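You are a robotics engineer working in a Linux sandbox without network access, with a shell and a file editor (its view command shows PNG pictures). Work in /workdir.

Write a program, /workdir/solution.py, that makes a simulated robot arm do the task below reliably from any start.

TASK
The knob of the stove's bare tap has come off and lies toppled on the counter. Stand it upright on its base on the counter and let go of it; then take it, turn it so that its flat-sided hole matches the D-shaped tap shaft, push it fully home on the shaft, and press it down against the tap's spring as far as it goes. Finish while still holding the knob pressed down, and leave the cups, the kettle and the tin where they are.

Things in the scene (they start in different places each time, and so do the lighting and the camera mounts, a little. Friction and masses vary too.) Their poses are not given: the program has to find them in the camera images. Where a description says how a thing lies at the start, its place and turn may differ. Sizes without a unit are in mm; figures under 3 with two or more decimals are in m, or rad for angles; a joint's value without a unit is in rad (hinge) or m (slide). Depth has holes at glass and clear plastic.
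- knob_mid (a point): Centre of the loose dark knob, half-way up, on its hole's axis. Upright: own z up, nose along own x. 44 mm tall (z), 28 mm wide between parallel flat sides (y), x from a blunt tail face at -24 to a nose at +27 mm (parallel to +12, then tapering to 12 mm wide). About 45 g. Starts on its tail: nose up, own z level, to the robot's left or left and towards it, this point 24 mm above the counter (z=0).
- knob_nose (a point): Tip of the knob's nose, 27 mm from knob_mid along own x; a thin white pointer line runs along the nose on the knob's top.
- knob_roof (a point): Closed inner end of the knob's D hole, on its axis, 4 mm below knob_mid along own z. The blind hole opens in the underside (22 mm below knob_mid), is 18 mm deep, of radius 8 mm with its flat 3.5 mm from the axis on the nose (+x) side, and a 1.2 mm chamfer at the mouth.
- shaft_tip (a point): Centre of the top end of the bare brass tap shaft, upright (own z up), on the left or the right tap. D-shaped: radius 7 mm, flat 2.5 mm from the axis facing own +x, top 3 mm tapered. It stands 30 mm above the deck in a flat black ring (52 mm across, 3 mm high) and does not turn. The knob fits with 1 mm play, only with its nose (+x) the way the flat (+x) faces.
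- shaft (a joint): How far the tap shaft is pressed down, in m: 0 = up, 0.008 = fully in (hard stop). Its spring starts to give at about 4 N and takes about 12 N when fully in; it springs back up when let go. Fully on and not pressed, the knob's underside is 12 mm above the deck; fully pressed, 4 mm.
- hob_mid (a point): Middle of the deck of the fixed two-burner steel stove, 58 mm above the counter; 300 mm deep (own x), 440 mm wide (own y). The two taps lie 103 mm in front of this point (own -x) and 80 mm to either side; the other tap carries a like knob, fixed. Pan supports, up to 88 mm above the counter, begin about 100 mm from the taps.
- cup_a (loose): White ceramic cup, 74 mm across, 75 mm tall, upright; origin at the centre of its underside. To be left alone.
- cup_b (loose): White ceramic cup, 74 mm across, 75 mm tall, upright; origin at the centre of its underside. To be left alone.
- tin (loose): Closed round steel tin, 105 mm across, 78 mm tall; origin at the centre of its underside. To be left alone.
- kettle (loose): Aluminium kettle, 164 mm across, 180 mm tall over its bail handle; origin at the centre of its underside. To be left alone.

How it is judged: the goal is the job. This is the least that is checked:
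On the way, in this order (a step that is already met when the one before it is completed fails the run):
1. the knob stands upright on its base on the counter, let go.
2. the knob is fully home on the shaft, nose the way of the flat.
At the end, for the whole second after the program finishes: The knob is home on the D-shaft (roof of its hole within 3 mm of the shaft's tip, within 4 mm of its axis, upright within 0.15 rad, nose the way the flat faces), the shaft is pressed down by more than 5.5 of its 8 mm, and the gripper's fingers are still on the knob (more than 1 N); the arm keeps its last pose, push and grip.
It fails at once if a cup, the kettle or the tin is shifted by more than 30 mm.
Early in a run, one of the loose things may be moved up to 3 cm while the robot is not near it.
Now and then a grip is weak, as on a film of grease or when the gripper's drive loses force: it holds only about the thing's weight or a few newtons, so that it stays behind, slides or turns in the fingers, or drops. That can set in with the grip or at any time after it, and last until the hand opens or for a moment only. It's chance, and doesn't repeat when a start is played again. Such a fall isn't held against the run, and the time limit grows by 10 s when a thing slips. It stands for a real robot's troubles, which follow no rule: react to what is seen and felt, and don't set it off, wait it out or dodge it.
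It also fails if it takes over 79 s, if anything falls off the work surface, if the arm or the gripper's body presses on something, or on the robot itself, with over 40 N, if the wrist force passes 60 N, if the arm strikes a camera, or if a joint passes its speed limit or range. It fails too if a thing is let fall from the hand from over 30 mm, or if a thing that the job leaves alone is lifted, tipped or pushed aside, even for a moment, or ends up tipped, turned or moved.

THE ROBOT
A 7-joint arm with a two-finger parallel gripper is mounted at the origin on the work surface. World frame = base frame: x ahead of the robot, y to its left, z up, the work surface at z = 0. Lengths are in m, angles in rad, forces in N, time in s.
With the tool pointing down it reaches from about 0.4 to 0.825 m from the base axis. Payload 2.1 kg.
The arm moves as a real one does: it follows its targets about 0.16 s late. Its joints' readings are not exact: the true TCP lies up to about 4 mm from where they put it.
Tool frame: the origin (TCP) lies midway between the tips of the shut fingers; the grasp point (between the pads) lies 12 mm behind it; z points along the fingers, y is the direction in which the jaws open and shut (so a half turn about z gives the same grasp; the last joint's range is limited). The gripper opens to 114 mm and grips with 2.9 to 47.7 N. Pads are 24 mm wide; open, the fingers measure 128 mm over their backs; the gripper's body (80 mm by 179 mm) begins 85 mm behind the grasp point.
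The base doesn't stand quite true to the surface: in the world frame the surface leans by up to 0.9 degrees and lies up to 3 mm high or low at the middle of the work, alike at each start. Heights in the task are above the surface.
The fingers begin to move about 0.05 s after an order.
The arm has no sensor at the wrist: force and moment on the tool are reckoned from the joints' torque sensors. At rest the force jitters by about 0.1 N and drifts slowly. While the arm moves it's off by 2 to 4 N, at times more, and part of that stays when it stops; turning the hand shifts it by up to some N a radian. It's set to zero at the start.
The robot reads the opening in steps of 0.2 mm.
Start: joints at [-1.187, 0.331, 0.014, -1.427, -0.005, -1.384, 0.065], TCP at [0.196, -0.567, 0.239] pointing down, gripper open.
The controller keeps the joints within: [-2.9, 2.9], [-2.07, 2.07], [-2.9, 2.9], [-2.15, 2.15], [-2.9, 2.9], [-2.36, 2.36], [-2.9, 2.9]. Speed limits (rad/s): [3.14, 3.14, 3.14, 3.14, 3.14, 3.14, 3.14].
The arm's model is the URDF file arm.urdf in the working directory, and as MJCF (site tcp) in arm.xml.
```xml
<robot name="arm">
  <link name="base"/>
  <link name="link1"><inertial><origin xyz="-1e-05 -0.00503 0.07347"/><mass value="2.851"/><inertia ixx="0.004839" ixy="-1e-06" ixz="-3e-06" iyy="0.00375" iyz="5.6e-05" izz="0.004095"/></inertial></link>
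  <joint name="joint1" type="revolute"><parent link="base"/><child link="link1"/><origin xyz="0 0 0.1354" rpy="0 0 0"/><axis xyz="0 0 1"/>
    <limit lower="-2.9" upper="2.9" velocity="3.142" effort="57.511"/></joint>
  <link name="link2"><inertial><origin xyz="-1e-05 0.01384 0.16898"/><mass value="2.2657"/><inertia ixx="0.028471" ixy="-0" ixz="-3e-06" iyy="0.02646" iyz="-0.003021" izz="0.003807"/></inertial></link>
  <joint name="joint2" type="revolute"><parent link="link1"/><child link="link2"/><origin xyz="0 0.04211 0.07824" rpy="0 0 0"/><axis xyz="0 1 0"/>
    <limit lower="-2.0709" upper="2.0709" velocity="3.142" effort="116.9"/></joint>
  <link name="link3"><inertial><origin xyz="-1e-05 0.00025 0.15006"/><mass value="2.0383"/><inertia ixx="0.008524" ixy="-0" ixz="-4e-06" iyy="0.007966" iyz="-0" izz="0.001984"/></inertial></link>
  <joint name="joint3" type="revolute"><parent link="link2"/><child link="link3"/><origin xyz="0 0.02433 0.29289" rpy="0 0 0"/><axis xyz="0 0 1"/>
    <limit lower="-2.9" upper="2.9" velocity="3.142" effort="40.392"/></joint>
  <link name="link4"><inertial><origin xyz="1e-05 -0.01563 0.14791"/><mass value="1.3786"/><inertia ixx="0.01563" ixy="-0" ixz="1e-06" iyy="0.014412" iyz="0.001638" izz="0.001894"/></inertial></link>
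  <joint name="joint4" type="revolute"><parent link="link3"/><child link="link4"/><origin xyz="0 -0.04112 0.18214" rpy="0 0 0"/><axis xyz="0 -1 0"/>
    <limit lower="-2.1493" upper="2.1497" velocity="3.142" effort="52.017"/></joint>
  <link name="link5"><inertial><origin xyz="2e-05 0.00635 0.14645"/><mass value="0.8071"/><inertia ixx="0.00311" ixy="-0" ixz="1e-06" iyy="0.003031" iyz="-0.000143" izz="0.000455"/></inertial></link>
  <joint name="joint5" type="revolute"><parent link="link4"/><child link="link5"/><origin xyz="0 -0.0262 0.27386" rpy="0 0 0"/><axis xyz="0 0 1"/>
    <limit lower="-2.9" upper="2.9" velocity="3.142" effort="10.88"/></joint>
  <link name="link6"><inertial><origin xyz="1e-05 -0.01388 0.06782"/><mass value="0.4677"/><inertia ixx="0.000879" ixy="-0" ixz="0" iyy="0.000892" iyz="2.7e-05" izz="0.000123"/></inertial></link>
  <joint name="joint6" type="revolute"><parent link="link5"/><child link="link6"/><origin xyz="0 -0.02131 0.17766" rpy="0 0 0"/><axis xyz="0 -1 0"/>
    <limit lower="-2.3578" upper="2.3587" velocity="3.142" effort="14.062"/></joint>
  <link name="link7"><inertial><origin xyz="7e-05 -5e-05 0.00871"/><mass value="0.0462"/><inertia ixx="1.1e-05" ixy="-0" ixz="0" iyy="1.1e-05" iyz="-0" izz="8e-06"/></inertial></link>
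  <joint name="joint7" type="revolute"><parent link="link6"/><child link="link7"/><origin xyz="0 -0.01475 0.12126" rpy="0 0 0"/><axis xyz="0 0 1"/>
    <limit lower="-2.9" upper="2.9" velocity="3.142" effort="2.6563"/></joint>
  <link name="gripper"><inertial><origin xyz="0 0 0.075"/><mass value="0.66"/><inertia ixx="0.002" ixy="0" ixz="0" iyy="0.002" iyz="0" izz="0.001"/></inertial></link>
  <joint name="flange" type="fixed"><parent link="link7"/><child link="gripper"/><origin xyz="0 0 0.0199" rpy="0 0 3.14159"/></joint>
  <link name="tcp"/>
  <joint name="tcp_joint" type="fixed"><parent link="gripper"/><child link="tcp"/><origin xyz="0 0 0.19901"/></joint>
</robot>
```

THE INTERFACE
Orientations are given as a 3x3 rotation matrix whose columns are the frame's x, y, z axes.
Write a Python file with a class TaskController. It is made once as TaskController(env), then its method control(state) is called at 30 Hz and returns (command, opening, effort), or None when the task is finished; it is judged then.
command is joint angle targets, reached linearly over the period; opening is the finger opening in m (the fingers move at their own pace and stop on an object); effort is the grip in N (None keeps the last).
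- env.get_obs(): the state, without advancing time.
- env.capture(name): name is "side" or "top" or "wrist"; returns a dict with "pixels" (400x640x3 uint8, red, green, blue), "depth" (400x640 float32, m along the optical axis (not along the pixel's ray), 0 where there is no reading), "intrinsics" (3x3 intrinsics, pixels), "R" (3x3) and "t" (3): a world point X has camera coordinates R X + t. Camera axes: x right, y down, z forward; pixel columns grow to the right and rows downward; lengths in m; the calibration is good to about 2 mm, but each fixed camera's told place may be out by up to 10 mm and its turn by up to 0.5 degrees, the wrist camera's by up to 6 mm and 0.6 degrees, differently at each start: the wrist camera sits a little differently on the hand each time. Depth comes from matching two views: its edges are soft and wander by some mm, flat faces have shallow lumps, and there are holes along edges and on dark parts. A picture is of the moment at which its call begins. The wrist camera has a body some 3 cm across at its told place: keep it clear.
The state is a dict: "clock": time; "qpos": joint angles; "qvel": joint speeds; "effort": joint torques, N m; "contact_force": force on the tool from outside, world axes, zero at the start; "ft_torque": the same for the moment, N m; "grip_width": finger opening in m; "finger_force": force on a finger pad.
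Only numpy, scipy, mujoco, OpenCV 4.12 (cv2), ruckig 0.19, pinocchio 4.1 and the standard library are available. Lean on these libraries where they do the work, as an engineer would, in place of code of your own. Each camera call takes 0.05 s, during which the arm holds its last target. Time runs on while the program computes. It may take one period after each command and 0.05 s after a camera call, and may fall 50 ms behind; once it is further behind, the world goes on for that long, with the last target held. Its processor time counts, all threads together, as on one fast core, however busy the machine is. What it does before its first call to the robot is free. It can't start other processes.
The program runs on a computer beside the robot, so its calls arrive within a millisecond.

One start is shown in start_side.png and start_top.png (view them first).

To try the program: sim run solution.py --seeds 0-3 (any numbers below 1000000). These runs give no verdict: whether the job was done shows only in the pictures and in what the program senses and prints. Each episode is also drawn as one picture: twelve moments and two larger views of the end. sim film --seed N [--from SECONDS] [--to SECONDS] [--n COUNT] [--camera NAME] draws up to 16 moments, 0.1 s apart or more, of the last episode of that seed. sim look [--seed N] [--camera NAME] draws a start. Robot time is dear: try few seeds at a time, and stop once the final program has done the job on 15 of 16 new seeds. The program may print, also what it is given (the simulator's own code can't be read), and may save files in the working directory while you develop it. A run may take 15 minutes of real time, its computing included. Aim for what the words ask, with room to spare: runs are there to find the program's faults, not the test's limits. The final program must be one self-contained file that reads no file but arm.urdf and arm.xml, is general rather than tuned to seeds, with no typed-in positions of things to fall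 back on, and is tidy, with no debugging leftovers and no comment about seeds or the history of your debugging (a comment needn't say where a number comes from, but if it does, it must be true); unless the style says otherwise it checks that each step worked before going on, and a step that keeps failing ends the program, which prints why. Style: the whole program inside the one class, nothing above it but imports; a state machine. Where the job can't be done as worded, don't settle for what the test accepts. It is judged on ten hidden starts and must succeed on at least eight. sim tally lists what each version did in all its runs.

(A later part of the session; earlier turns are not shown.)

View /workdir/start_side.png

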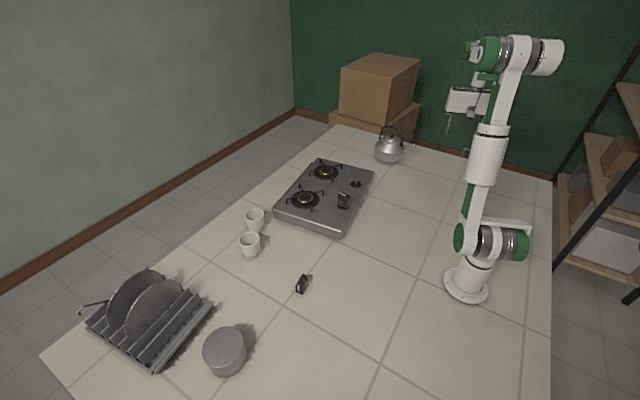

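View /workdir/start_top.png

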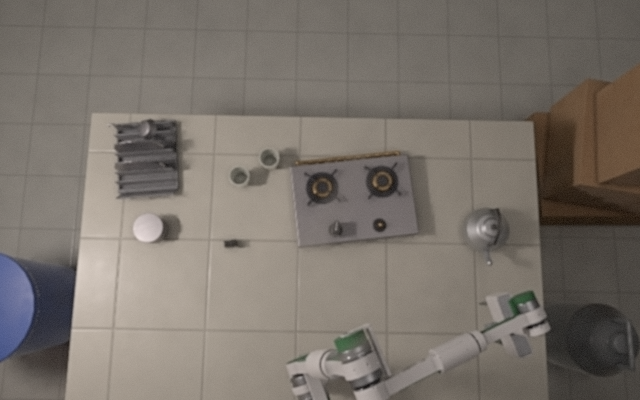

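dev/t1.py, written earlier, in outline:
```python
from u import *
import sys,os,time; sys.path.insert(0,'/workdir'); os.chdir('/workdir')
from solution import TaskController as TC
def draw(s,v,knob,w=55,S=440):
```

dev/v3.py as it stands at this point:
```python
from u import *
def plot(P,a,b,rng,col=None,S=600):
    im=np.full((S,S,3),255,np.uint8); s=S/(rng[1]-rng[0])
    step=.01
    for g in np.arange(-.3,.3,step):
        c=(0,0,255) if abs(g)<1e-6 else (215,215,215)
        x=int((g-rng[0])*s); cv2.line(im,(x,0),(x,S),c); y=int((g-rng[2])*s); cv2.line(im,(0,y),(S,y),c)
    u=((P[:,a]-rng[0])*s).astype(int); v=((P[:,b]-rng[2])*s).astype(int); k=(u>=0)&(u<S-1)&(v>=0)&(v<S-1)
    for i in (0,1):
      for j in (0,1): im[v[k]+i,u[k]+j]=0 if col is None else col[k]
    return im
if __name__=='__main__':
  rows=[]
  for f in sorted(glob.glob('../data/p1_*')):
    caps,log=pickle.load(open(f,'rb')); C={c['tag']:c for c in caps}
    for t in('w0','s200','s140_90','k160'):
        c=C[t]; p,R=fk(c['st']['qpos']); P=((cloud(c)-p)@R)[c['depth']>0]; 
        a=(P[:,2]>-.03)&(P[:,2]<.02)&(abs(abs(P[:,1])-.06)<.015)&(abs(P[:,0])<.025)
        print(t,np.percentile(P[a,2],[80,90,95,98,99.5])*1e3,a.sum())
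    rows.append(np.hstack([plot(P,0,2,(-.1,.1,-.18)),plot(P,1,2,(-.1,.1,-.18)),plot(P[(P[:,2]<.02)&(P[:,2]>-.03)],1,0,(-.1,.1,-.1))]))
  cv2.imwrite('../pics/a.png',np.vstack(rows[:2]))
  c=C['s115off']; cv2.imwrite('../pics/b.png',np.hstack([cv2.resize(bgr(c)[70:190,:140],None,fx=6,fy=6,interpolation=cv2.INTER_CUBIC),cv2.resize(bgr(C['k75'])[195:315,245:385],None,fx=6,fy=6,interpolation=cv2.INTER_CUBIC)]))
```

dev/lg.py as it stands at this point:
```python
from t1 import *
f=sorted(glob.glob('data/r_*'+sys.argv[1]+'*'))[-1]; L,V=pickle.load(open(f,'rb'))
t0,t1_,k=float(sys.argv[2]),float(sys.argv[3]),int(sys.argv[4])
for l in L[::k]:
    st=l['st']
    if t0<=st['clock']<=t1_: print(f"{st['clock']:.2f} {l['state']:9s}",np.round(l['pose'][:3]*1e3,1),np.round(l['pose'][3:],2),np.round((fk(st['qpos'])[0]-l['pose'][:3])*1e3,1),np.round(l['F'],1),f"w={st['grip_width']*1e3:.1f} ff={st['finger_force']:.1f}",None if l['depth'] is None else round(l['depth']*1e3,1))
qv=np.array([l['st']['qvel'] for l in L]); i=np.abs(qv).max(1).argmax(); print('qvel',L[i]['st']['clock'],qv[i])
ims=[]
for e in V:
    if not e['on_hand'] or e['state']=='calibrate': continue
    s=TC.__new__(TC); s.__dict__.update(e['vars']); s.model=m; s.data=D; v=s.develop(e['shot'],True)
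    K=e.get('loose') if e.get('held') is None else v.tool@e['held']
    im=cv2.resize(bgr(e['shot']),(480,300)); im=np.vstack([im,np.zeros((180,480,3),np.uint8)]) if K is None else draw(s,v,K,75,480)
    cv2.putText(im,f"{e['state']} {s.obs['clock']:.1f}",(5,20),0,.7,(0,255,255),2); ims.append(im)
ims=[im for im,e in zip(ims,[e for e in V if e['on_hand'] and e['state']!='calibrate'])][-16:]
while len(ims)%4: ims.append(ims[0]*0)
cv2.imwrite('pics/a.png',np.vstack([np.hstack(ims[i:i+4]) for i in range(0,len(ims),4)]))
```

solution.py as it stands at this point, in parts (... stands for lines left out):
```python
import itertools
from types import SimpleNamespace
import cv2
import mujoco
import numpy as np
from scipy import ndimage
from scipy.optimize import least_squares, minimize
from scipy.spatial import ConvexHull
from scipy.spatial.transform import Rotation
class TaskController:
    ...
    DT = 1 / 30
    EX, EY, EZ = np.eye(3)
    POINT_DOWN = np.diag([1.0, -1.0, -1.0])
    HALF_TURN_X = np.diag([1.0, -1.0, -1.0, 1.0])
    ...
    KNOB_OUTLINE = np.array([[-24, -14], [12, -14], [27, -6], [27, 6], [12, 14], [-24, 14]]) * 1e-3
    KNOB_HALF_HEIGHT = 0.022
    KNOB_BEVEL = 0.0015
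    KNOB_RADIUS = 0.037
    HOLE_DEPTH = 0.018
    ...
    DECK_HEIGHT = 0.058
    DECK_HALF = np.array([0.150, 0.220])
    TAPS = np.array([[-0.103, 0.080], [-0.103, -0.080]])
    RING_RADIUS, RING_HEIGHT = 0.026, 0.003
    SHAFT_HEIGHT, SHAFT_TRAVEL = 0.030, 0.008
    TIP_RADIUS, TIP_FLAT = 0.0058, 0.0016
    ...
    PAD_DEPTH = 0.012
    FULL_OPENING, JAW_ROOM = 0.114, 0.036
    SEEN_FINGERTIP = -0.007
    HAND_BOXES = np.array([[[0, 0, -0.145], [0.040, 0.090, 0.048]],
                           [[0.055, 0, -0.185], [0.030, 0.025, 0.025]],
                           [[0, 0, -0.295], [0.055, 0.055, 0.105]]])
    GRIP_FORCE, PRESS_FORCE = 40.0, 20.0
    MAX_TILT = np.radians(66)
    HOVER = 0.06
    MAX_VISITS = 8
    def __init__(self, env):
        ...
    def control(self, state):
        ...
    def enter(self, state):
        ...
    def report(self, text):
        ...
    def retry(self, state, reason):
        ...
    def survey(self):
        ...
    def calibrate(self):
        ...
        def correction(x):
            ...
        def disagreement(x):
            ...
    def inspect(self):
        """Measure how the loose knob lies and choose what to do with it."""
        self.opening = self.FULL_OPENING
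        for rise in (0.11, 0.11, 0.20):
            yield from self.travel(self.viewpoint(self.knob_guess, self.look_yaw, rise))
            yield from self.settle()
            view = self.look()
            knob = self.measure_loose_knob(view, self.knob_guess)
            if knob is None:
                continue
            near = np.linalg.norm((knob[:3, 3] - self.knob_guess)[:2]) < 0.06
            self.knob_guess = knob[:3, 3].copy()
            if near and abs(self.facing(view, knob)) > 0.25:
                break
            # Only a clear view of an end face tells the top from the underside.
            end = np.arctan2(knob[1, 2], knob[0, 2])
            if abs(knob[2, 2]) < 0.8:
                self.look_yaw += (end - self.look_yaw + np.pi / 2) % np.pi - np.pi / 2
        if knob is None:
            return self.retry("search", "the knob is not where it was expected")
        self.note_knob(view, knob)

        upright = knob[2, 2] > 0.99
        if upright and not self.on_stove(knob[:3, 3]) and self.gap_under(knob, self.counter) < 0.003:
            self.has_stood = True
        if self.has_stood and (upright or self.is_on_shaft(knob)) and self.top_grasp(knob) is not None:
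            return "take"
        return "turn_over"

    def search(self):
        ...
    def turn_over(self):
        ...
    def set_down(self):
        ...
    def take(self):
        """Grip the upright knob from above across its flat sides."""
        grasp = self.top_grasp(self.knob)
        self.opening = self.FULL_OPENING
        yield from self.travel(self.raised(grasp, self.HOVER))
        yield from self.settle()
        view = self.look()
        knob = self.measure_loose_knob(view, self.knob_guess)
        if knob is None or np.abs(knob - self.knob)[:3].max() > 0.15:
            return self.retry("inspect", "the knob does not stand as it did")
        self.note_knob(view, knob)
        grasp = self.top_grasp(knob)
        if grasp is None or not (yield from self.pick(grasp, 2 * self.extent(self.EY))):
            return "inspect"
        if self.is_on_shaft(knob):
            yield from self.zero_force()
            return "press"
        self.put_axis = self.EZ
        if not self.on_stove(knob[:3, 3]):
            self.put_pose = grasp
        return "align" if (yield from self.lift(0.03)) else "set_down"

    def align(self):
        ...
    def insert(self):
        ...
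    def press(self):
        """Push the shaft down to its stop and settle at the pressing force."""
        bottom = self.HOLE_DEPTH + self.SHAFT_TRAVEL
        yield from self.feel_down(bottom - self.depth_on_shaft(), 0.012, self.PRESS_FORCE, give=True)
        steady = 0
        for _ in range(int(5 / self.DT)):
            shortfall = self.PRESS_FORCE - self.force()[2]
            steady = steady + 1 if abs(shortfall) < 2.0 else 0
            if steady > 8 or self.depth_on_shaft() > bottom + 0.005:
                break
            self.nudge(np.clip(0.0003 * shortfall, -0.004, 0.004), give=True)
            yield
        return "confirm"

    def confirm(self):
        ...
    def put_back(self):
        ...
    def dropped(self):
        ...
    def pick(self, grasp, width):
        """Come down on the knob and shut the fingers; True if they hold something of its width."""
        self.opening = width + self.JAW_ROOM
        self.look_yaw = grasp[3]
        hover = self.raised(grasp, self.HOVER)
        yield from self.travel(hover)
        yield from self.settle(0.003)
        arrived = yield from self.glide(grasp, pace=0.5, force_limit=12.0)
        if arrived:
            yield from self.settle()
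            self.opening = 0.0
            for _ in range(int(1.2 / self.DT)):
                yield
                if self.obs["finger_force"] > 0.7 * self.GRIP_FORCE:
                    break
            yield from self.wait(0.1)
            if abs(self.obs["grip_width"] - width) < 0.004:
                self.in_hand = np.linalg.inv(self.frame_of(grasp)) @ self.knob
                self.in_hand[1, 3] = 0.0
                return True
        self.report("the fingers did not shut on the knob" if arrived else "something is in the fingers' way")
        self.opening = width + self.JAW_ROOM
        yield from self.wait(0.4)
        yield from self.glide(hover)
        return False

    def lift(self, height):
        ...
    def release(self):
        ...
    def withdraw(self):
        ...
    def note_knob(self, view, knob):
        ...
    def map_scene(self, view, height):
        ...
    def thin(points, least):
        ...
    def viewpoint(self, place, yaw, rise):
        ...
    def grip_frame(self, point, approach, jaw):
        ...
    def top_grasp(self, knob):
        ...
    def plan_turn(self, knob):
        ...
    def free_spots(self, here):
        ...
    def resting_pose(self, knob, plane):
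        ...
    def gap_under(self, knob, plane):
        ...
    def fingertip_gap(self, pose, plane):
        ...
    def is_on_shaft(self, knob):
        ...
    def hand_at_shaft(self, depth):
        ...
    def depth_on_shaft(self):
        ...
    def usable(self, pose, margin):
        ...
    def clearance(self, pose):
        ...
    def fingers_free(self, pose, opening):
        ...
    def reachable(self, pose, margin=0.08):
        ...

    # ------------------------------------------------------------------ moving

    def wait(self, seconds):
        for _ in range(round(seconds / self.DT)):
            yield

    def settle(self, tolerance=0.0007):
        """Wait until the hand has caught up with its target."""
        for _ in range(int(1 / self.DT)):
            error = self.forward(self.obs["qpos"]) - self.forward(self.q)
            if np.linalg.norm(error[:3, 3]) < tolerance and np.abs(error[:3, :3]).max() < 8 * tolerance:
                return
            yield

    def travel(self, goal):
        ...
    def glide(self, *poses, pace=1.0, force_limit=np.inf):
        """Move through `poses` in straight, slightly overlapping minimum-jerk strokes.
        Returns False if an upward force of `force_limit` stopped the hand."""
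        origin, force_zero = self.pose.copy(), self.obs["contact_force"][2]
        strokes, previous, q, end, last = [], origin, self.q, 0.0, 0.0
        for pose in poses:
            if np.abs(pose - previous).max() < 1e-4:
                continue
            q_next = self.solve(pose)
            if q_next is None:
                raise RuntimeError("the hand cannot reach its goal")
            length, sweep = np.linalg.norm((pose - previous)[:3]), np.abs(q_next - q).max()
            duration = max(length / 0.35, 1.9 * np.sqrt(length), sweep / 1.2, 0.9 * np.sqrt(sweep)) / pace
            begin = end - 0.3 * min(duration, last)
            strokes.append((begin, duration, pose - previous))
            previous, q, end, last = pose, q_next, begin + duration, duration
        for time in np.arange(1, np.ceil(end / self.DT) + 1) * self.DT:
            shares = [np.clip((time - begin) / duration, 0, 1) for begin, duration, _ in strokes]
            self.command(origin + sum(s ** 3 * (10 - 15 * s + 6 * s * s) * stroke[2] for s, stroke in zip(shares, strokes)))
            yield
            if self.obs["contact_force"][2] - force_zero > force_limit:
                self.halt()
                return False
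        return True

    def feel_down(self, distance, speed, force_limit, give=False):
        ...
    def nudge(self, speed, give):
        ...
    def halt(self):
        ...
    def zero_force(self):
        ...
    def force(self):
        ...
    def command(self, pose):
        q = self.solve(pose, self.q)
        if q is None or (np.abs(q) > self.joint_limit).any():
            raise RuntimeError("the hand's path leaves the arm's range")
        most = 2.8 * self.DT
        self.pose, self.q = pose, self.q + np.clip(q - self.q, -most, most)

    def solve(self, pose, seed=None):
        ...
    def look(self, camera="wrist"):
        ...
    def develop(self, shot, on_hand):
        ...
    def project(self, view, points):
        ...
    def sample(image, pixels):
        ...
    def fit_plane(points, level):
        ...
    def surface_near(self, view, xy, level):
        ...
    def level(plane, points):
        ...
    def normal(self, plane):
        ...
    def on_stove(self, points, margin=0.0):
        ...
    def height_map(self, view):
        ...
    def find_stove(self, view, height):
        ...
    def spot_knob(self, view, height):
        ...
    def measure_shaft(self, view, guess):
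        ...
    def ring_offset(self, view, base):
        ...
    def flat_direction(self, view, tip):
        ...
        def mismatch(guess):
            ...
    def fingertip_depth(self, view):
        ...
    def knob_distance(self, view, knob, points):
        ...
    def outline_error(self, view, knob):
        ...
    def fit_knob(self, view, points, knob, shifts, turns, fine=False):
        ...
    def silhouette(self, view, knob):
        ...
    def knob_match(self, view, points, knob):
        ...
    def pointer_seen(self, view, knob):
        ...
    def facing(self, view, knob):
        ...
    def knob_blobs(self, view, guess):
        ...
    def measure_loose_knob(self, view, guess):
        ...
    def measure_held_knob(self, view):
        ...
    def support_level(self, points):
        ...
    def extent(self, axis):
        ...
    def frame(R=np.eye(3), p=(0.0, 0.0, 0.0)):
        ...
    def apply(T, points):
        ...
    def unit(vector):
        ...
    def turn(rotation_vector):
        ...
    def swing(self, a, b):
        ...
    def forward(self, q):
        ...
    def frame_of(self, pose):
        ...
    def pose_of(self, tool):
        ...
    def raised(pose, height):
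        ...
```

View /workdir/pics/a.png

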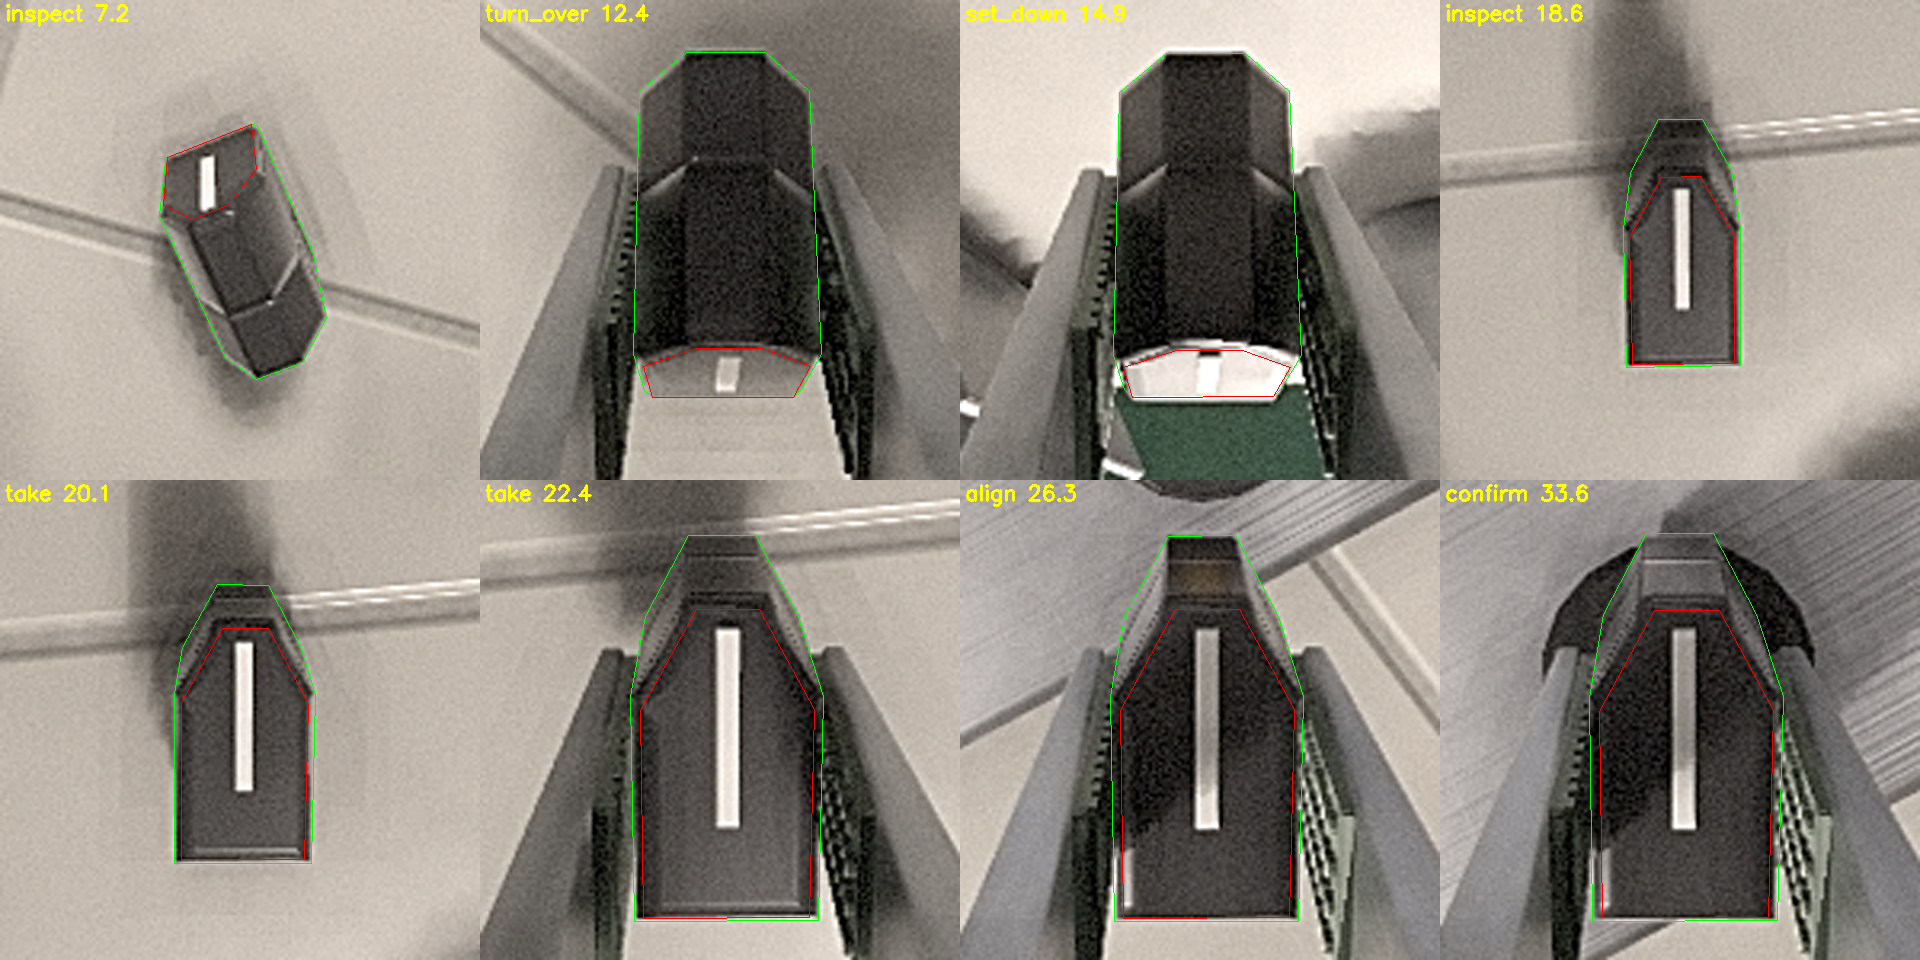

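```bash
cd /workdir; python - <<'E'
s=open('solution.py').read()
a=s.index("        for rise in (0.11, 0.11, 0.20):"); b=s.index("        self.note_knob(view, knob)\n\n        upright")
s=s[:a]+'''        rise, plain_ends = 0.11, 0
        for _ in range(4):
            yield from self.travel(self.viewpoint(self.knob_guess, self.look_yaw, rise))
            yield from self.settle()
            view = self.look()
            knob = self.measure_loose_knob(view, self.knob_guess)
            if knob is None:
                if rise > 0.11:
                    break
                rise = 0.22
                continue
            close = rise == 0.11 and np.linalg.norm((knob[:3, 3] - self.knob_guess)[:2]) < 0.06
            rise, self.knob_guess = 0.11, knob[:3, 3].copy()
            # Only a clear view of an end face tells the top from the underside, and as glare can
            # hide the pointer line, an end that shows none is checked against the other end.
            facing = self.facing(view, knob)
            plain_ends += close and facing < -0.25
            if close and (facing > 0.25 or plain_ends > 1 or knob[2, 2] < -0.8):
                break
            if abs(knob[2, 2]) < 0.8:
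                top = np.arctan2(knob[1, 2], knob[0, 2])
                self.look_yaw = top if facing < -0.25 or np.cos(top - self.look_yaw) > 0 else top + np.pi
        if knob is None:
            return self.retry("search", "the knob is not where it was expected")
'''+s[b:]
s=s.replace("sweep / 1.2,","sweep / 1.05,").replace("most = 2.8 * self.DT","most = 2.5 * self.DT")
s=s.replace("np.clip(0.0003 * shortfall, -0.004, 0.004)","np.clip(0.0006 * shortfall, -0.008, 0.008)")
s=s.replace("tolerance=0.0007","tolerance=0.0015").replace("""        if arrived:
            yield from self.settle()""","""        if arrived:
            yield from self.settle(0.0008)""")
open('solution.py','w').write(s)
E
python dev/mk.py; sim run dev/dbg.py --seeds 1-6
```

```text
seed 1: ran (32.34 s, 0.16 s of it while the program computed)
  peaks (forces smoothed over 0.04 s; joint_speed as a share of its limit): {'wrist_N': 19.67, 'joint_speed': 0.71}
  printed:
     31.0 s  confirm: knob 3.8 mm above the deck, pushed with 20.1 N
    r_17646_459 survey@0.0 calibrate@0.0 inspect@4.4 turn_over@6.6 [held d=[-0.3  0.  -1. ] a=0.001] set_down@11.8 [held d=[-0.4 -0.  -0.1] a=0.001] inspect@14.3 take@15.8 [held d=[0.1 0.1 0. ] a=0.006] align@21.2 [shaft d=[-0.2  0.3 -0.1] yaw=-0.834/-0.833] [held d=[-0.2 -0.1 -0.1] a=0.005] insert@26.7 press@28.2 confirm@30.8 [held d=[ 0.2  0.5 -0.1] a=0.003] done@31.0
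seed 2: ran (29.69 s, 0.17 s of it while the program computed)
  peaks (forces smoothed over 0.04 s; joint_speed as a share of its limit): {'wrist_N': 21.96, 'joint_speed': 0.64}
  printed:
     28.4 s  confirm: knob 3.6 mm above the deck, pushed with 20.9 N
    r_17643_9071 survey@0.0 calibrate@0.0 inspect@4.4 turn_over@7.0 [held d=[-0.9 -0.2 -0.6] a=0.005] set_down@12.2 [held d=[-0.5  0.1 -0. ] a=0.005] inspect@14.5 take@15.6 [held d=[-0.1  0.1  0.2] a=0.009] align@18.8 [shaft d=[ 0.3 -0.4  0.1] yaw=-1.465/-1.466] [held d=[-0.2 -0.2 -0.2] a=0.003] insert@24.1 press@25.7 confirm@28.1 [held d=[ 0.4  1.  -0.2] a=0.010] done@28.4
seed 3: ran (35.8 s, 0.33 s of it while the program computed)
  peaks (forces smoothed over 0.04 s; joint_speed as a share of its limit): {'wrist_N': 22.08, 'joint_speed': 0.68}
  printed:
     10.3 s  turn_over: the knob did not come up with the hand
     34.5 s  confirm: knob 3.8 mm above the deck, pushed with 20.9 N
    r_17663_7744 survey@0.0 calibrate@0.0 inspect@4.5 turn_over@7.2 [held d=[17.6 -0.1 23.2] a=0.001] set_down@10.3 [held d=[-0.   0.1  0.9] a=0.008] inspect@11.7 turn_over@12.6 [held d=[ 0.4  0.1 -1. ] a=0.004] set_down@17.6 [held d=[-2.4 -0.   1.7] a=0.012] inspect@20.1 take@21.6 [held d=[ 0.1 -0.  -0. ] a=0.000] align@24.6 [shaft d=[ 0.2 -0.1  0.1] yaw=-1.201/-1.190] [held d=[ 0.  -0.1 -0.1] a=0.005] insert@30.2 press@31.7 confirm@34.2 [held d=[ 0.4  0.7 -0.2] a=0.008] done@34.5
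seed 4: ran (29.17 s, 0.05 s of it while the program computed)
  peaks (forces smoothed over 0.04 s; joint_speed as a share of its limit): {'wrist_N': 21.91, 'joint_speed': 0.64}
  printed:
     27.9 s  confirm: knob 3.8 mm above the deck, pushed with 21.8 N
    r_17642_854 survey@0.0 calibrate@0.0 inspect@4.4 turn_over@6.8 [held d=[-1.4  0.1 -0.5] a=0.010] set_down@11.8 [held d=[-0.5 -0.2 -0.1] a=0.006] inspect@14.1 take@15.2 [held d=[-0.6 -0.3  0.1] a=0.000] align@18.2 [shaft d=[-0.1 -0.3  0.2] yaw=-1.330/-1.313] [held d=[ 0.1 -0.2 -0.2] a=0.000] insert@23.6 press@25.2 confirm@27.6 [held d=[ 0.2  1.5 -0.1] a=0.001] done@27.9
seed 5: ran (27.74 s, 0.16 s of it while the program computed)
  peaks (forces smoothed over 0.04 s; joint_speed as a share of its limit): {'wrist_N': 20.78, 'joint_speed': 0.62}
  printed:
     26.4 s  confirm: knob 3.6 mm above the deck, pushed with 20.9 N
    r_17677_2604 survey@0.0 calibrate@0.0 inspect@4.7 turn_over@6.0 [held d=[-0.9 -0.1 -0.8] a=0.005] set_down@11.2 [held d=[-0.4 -0.  -0.1] a=0.002] inspect@13.4 take@14.7 [held d=[-0.1 -0.4  0. ] a=0.006] align@17.9 [shaft d=[ 0.4 -0.3  0.1] yaw=-1.410/-1.422] [held d=[-0.1  0.1  3.4] a=0.010] insert@22.3 press@23.9 confirm@26.2 [held d=[ 0.4 -0.9 -0.1] a=0.008] done@26.4
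seed 6: ran (7.83 s, 0.07 s of it while the program computed)
  peaks (forces smoothed over 0.04 s; joint_speed as a share of its limit): {'wrist_N': 1.38, 'joint_speed': 0.62}
  printed:
      6.4 s  turn_over: giving up: there is no room to turn the knob over
    r_17655_369 survey@0.0 calibrate@0.0 inspect@4.6 turn_over@6.4
seed 1 drawn, picture: /workdir/pics/film_16_1.png
seed 2 drawn, picture: /workdir/pics/film_16_2.png
seed 3 drawn, picture: /workdir/pics/film_16_3.png
seed 4 drawn, picture: /workdir/pics/film_16_4.png
seed 5 drawn, picture: /workdir/pics/film_16_5.png
seed 6 drawn, picture: /workdir/pics/film_16_6.png
6 run
```

View /workdir/pics/film_16_6.png

```bash
cd /workdir/dev; cat > pl.py <<'E'
from t1 import *
from v3 import plot
def load(name,i):
    f=sorted(glob.glob('data/r_*'+name+'*'))[-1]; L,V=pickle.load(open(f,'rb')); e=V[i]
    s=TC.__new__(TC); s.__dict__.update(e['vars']); s.model=m; s.data=D; v=s.develop(e['shot'],e['on_hand']); return s,v,e
if __name__=='__main__':
    s,v,e=load(sys.argv[1],3); K=s.measure_loose_knob(v,s.knob_guess); s.note_knob(v,K); print(K)
    for slant in (45,38,31,25):
        for side in (1,-1):
            a=np.radians(slant); g=s.pose_of(K@s.grip_frame(np.array([.004,0,.004]),-np.array([np.cos(a),0,np.sin(a)]),side*s.EY))
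            print(slant,side,g,round(s.clearance(g),3),s.fingers_free(g,.064),s.solve(g),s.reachable(g))
    P=np.r_[s.scene,s.nearby]-np.r_[K[:2,3],0]; col=cv2.applyColorMap((np.clip(P[:,2]/.2,0,1)*255).astype(np.uint8)[:,None],cv2.COLORMAP_TURBO)[:,0]
    n=len(s.scene); cv2.imwrite('pics/a.png',np.hstack([plot(P[:n],1,0,(-.4,.4,-.4),col[:n],800),plot(P[n:],1,0,(-.4,.4,-.4),col[n:],800)]))
E
python pl.py 17655_369; python lg.py 17663_7744 9 11.5 3 ;python pl.py 17655_369 >/dev/null
```

View /workdir/pics/a.png

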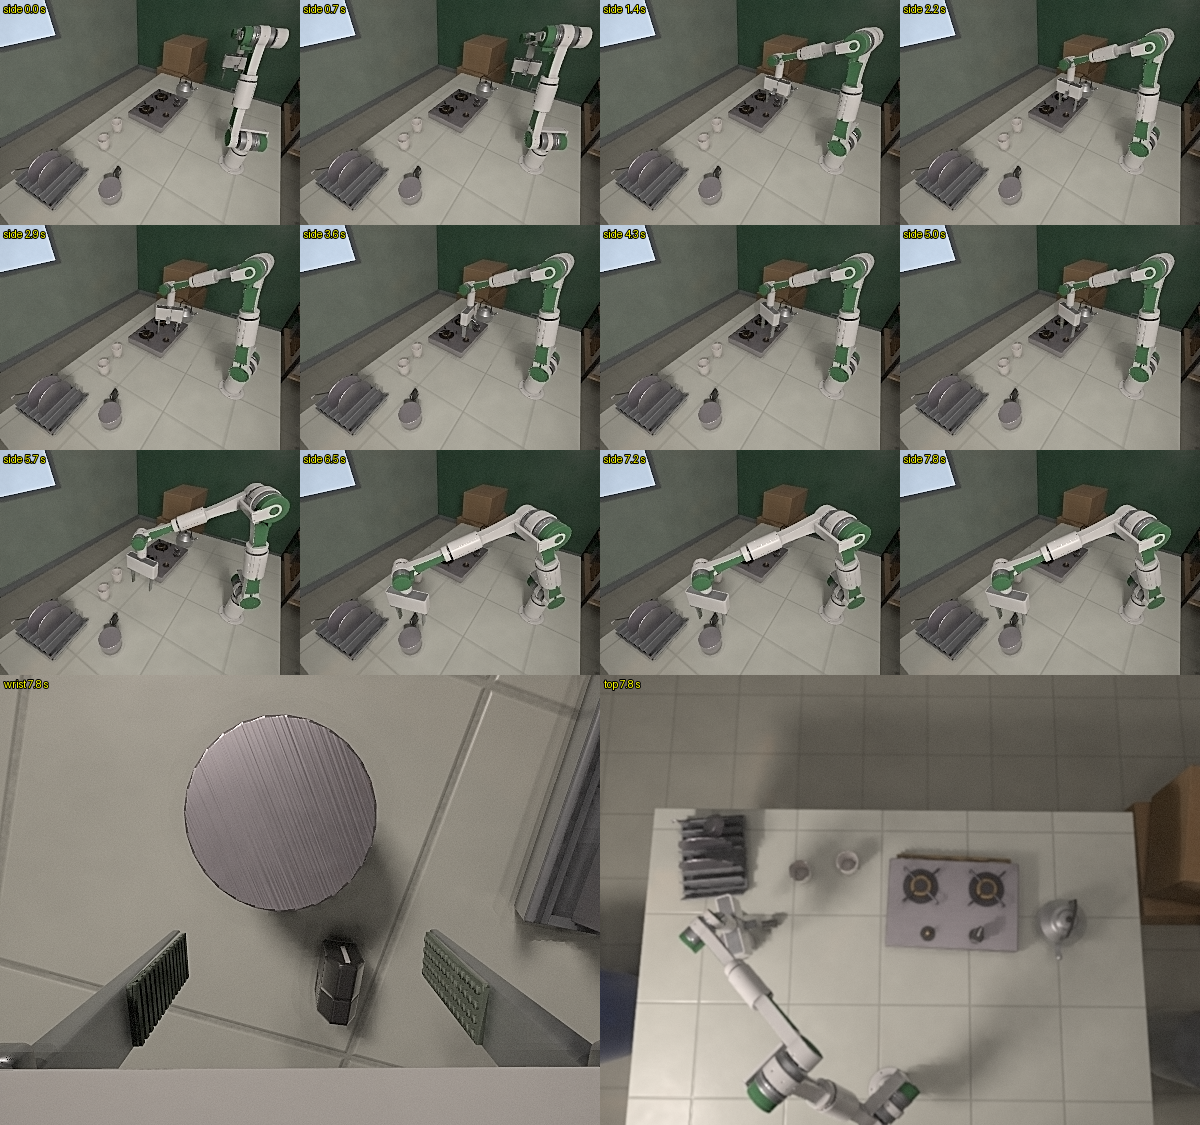

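```text
[[ 0.0093  0.9851 -0.1715  0.536 ]
 [ 0.0023  0.1715  0.9852  0.411 ]
 [ 1.     -0.0096 -0.0007  0.0269]
 [ 0.      0.      0.      1.    ]]
45 1 [0.5367 0.4066 0.0224 1.7527 0.786  0.0135] 0.0 False [ 0.9441  1.0241  0.0172 -1.0373 -0.5371 -1.6851 -0.6821] True
45 -1 [ 0.5367  0.4066  0.0224 -1.3889 -0.786  -0.0135] 0.0 False [ 0.9441  1.0241  0.0172 -1.0373 -0.5371 -1.6851  2.4595] True
38 1 [0.5365 0.4077 0.0214 1.7506 0.6639 0.0122] 0.0 True [ 0.9178  0.9521  0.0172 -1.1097 -0.4717 -1.5798 -0.6971] True
38 -1 [ 0.5365  0.4077  0.0214 -1.3909 -0.6639 -0.0122] 0.0 True [ 0.9178  0.9521  0.0172 -1.1097 -0.4717 -1.5798  2.4445] True
31 1 [0.5363 0.4089 0.0206 1.7489 0.5417 0.0112] 0.003 True [ 0.8872  0.8842  0.0172 -1.1802 -0.4044 -1.4739 -0.7237] True
31 -1 [ 0.5363  0.4089  0.0206 -1.3927 -0.5417 -0.0112] 0.003 True [ 0.8872  0.8842  0.0172 -1.1802 -0.4044 -1.4739  2.4179] True
25 1 [0.5361 0.41   0.02   1.7476 0.437  0.0106] 0.011 True [ 0.8575  0.8299  0.0172 -1.2385 -0.343  -1.3838 -0.7568] True
25 -1 [ 0.5361  0.41    0.02   -1.394  -0.437  -0.0106] 0.011 True [ 0.8575  0.8299  0.0172 -1.2385 -0.343  -1.3838  2.3848] True
9.01 turn_over [601.7 351.2  20.9] [1.67 0.54 0.01] [-0.   0.2  9.9] [-1.6 -2.3 -0.5] w=64.1 ff=0.0 None
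9.11 turn_over [601.7 351.2  20.3] [1.67 0.54 0.01] [-0.1  0.1  4.1] [-2.2 -1.7 -0.7] w=64.1 ff=0.0 None
9.21 turn_over [601.7 351.2  20.3] [1.67 0.54 0.01] [-0.1  0.1  1.2] [-3.1 -2.4 -0.2] w=64.1 ff=0.0 None
9.31 turn_over [601.7 351.2  20.3] [1.67 0.54 0.01] [0.  0.2 0.5] [-3.1 -2.  -0.1] w=64.1 ff=0.0 None
9.41 turn_over [601.7 351.2  20.3] [1.67 0.54 0.01] [0.1 0.2 0.3] [-3.  -1.9 -0.5] w=57.6 ff=0.0 None
9.51 turn_over [601.7 351.2  20.3] [1.67 0.54 0.01] [0.1 0.2 0.2] [-3.  -2.  -0.2] w=45.0 ff=0.0 None
9.61 turn_over [601.7 351.2  20.3] [1.67 0.54 0.01] [0.  0.2 0.2] [-3.2 -2.2 -0.1] w=31.7 ff=0.0 None
9.71 turn_over [601.7 351.2  20.3] [1.67 0.54 0.01] [0.1 0.2 0.1] [-3.  -2.1  0. ] w=27.7 ff=40.0 None
9.81 turn_over [601.7 351.2  22.4] [1.67 0.54 0.01] [ 0.   0.2 -1.9] [-3.  -2.1 -0. ] w=27.7 ff=40.0 87.5
9.91 turn_over [601.7 351.2  31.2] [1.67 0.54 0.01] [  0.1   0.2 -10.7] [-2.9 -1.9  0.2] w=28.0 ff=4.5 87.5
10.01 turn_over [601.7 351.2  42.7] [1.67 0.54 0.01] [ -1.4  -1.1 -21.4] [-2.  -1.6 -1.1] w=28.0 ff=3.6 86.6
10.11 turn_over [601.7 351.2  49.5] [1.67 0.54 0.01] [ -2.2  -2.2 -20.5] [-2.  -2.1 -2.1] w=28.0 ff=3.6 78.9
10.21 turn_over [601.7 351.2  50.3] [1.67 0.54 0.01] [-1.  -1.2 -9.9] [-2.7 -2.5 -1.8] w=27.7 ff=3.6 67.6
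10.31 turn_over [601.7 351.2  50.3] [1.67 0.54 0.01] [-0.4 -1.2 -1.6] [-3.7 -2.   1.8] w=19.8 ff=3.6 59.2
10.51 set_down  [601.6 350.6  50.3] [1.68 0.54 0.01] [-0.   0.1  0.5] [-3.7 -2.3  1.5] w=17.7 ff=3.6 86.8
10.61 set_down  [601.6 350.3  50.3] [1.68 0.53 0.01] [0.  1.1 1. ] [-3.5 -1.9  1.3] w=17.0 ff=3.6 86.3
10.71 set_down  [601.6 350.3  49.7] [1.68 0.53 0.01] [0.3 2.  2.3] [ 0.4 -0.4  0. ] w=16.3 ff=3.6 85.5
10.81 set_down  [601.6 350.3  49.7] [1.68 0.53 0.01] [0.3 2.  1.8] [ 0.5 -0.3  0.6] w=16.8 ff=3.6 86.1
10.91 set_down  [601.6 350.3  49.7] [1.68 0.53 0.01] [0.4 1.8 0.7] [0.4 0.4 1.6] w=17.9 ff=3.6 None
11.01 set_down  [601.6 350.3  49.7] [1.68 0.53 0.01] [-0.   1.7 -0.9] [ 1.7  0.2 -2.9] w=24.5 ff=0.0 None
11.11 set_down  [601.6 350.3  49.7] [1.68 0.53 0.01] [ 0.1  1.1 -0.9] [ 1.6  0.2 -2.4] w=37.0 ff=0.0 None
11.21 set_down  [601.6 350.3  49.7] [1.68 0.53 0.01] [-0.   0.7 -0.7] [ 1.7  0.3 -2.5] w=49.9 ff=0.0 None
11.31 set_down  [601.6 350.3  51.1] [1.68 0.53 0.01] [-0.   0.4 -1.9] [ 1.5  0.2 -3. ] w=53.1 ff=0.0 None
11.41 set_down  [601.6 350.3  64.6] [1.68 0.53 0.01] [ -0.2   0.  -15.2] [ 1.3  0.5 -2.8] w=53.6 ff=0.0 None
qvel 20.8 [ 0.8378 -0.2059  0.0075  0.4674 -2.0361  0.0844  2.1213]
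```

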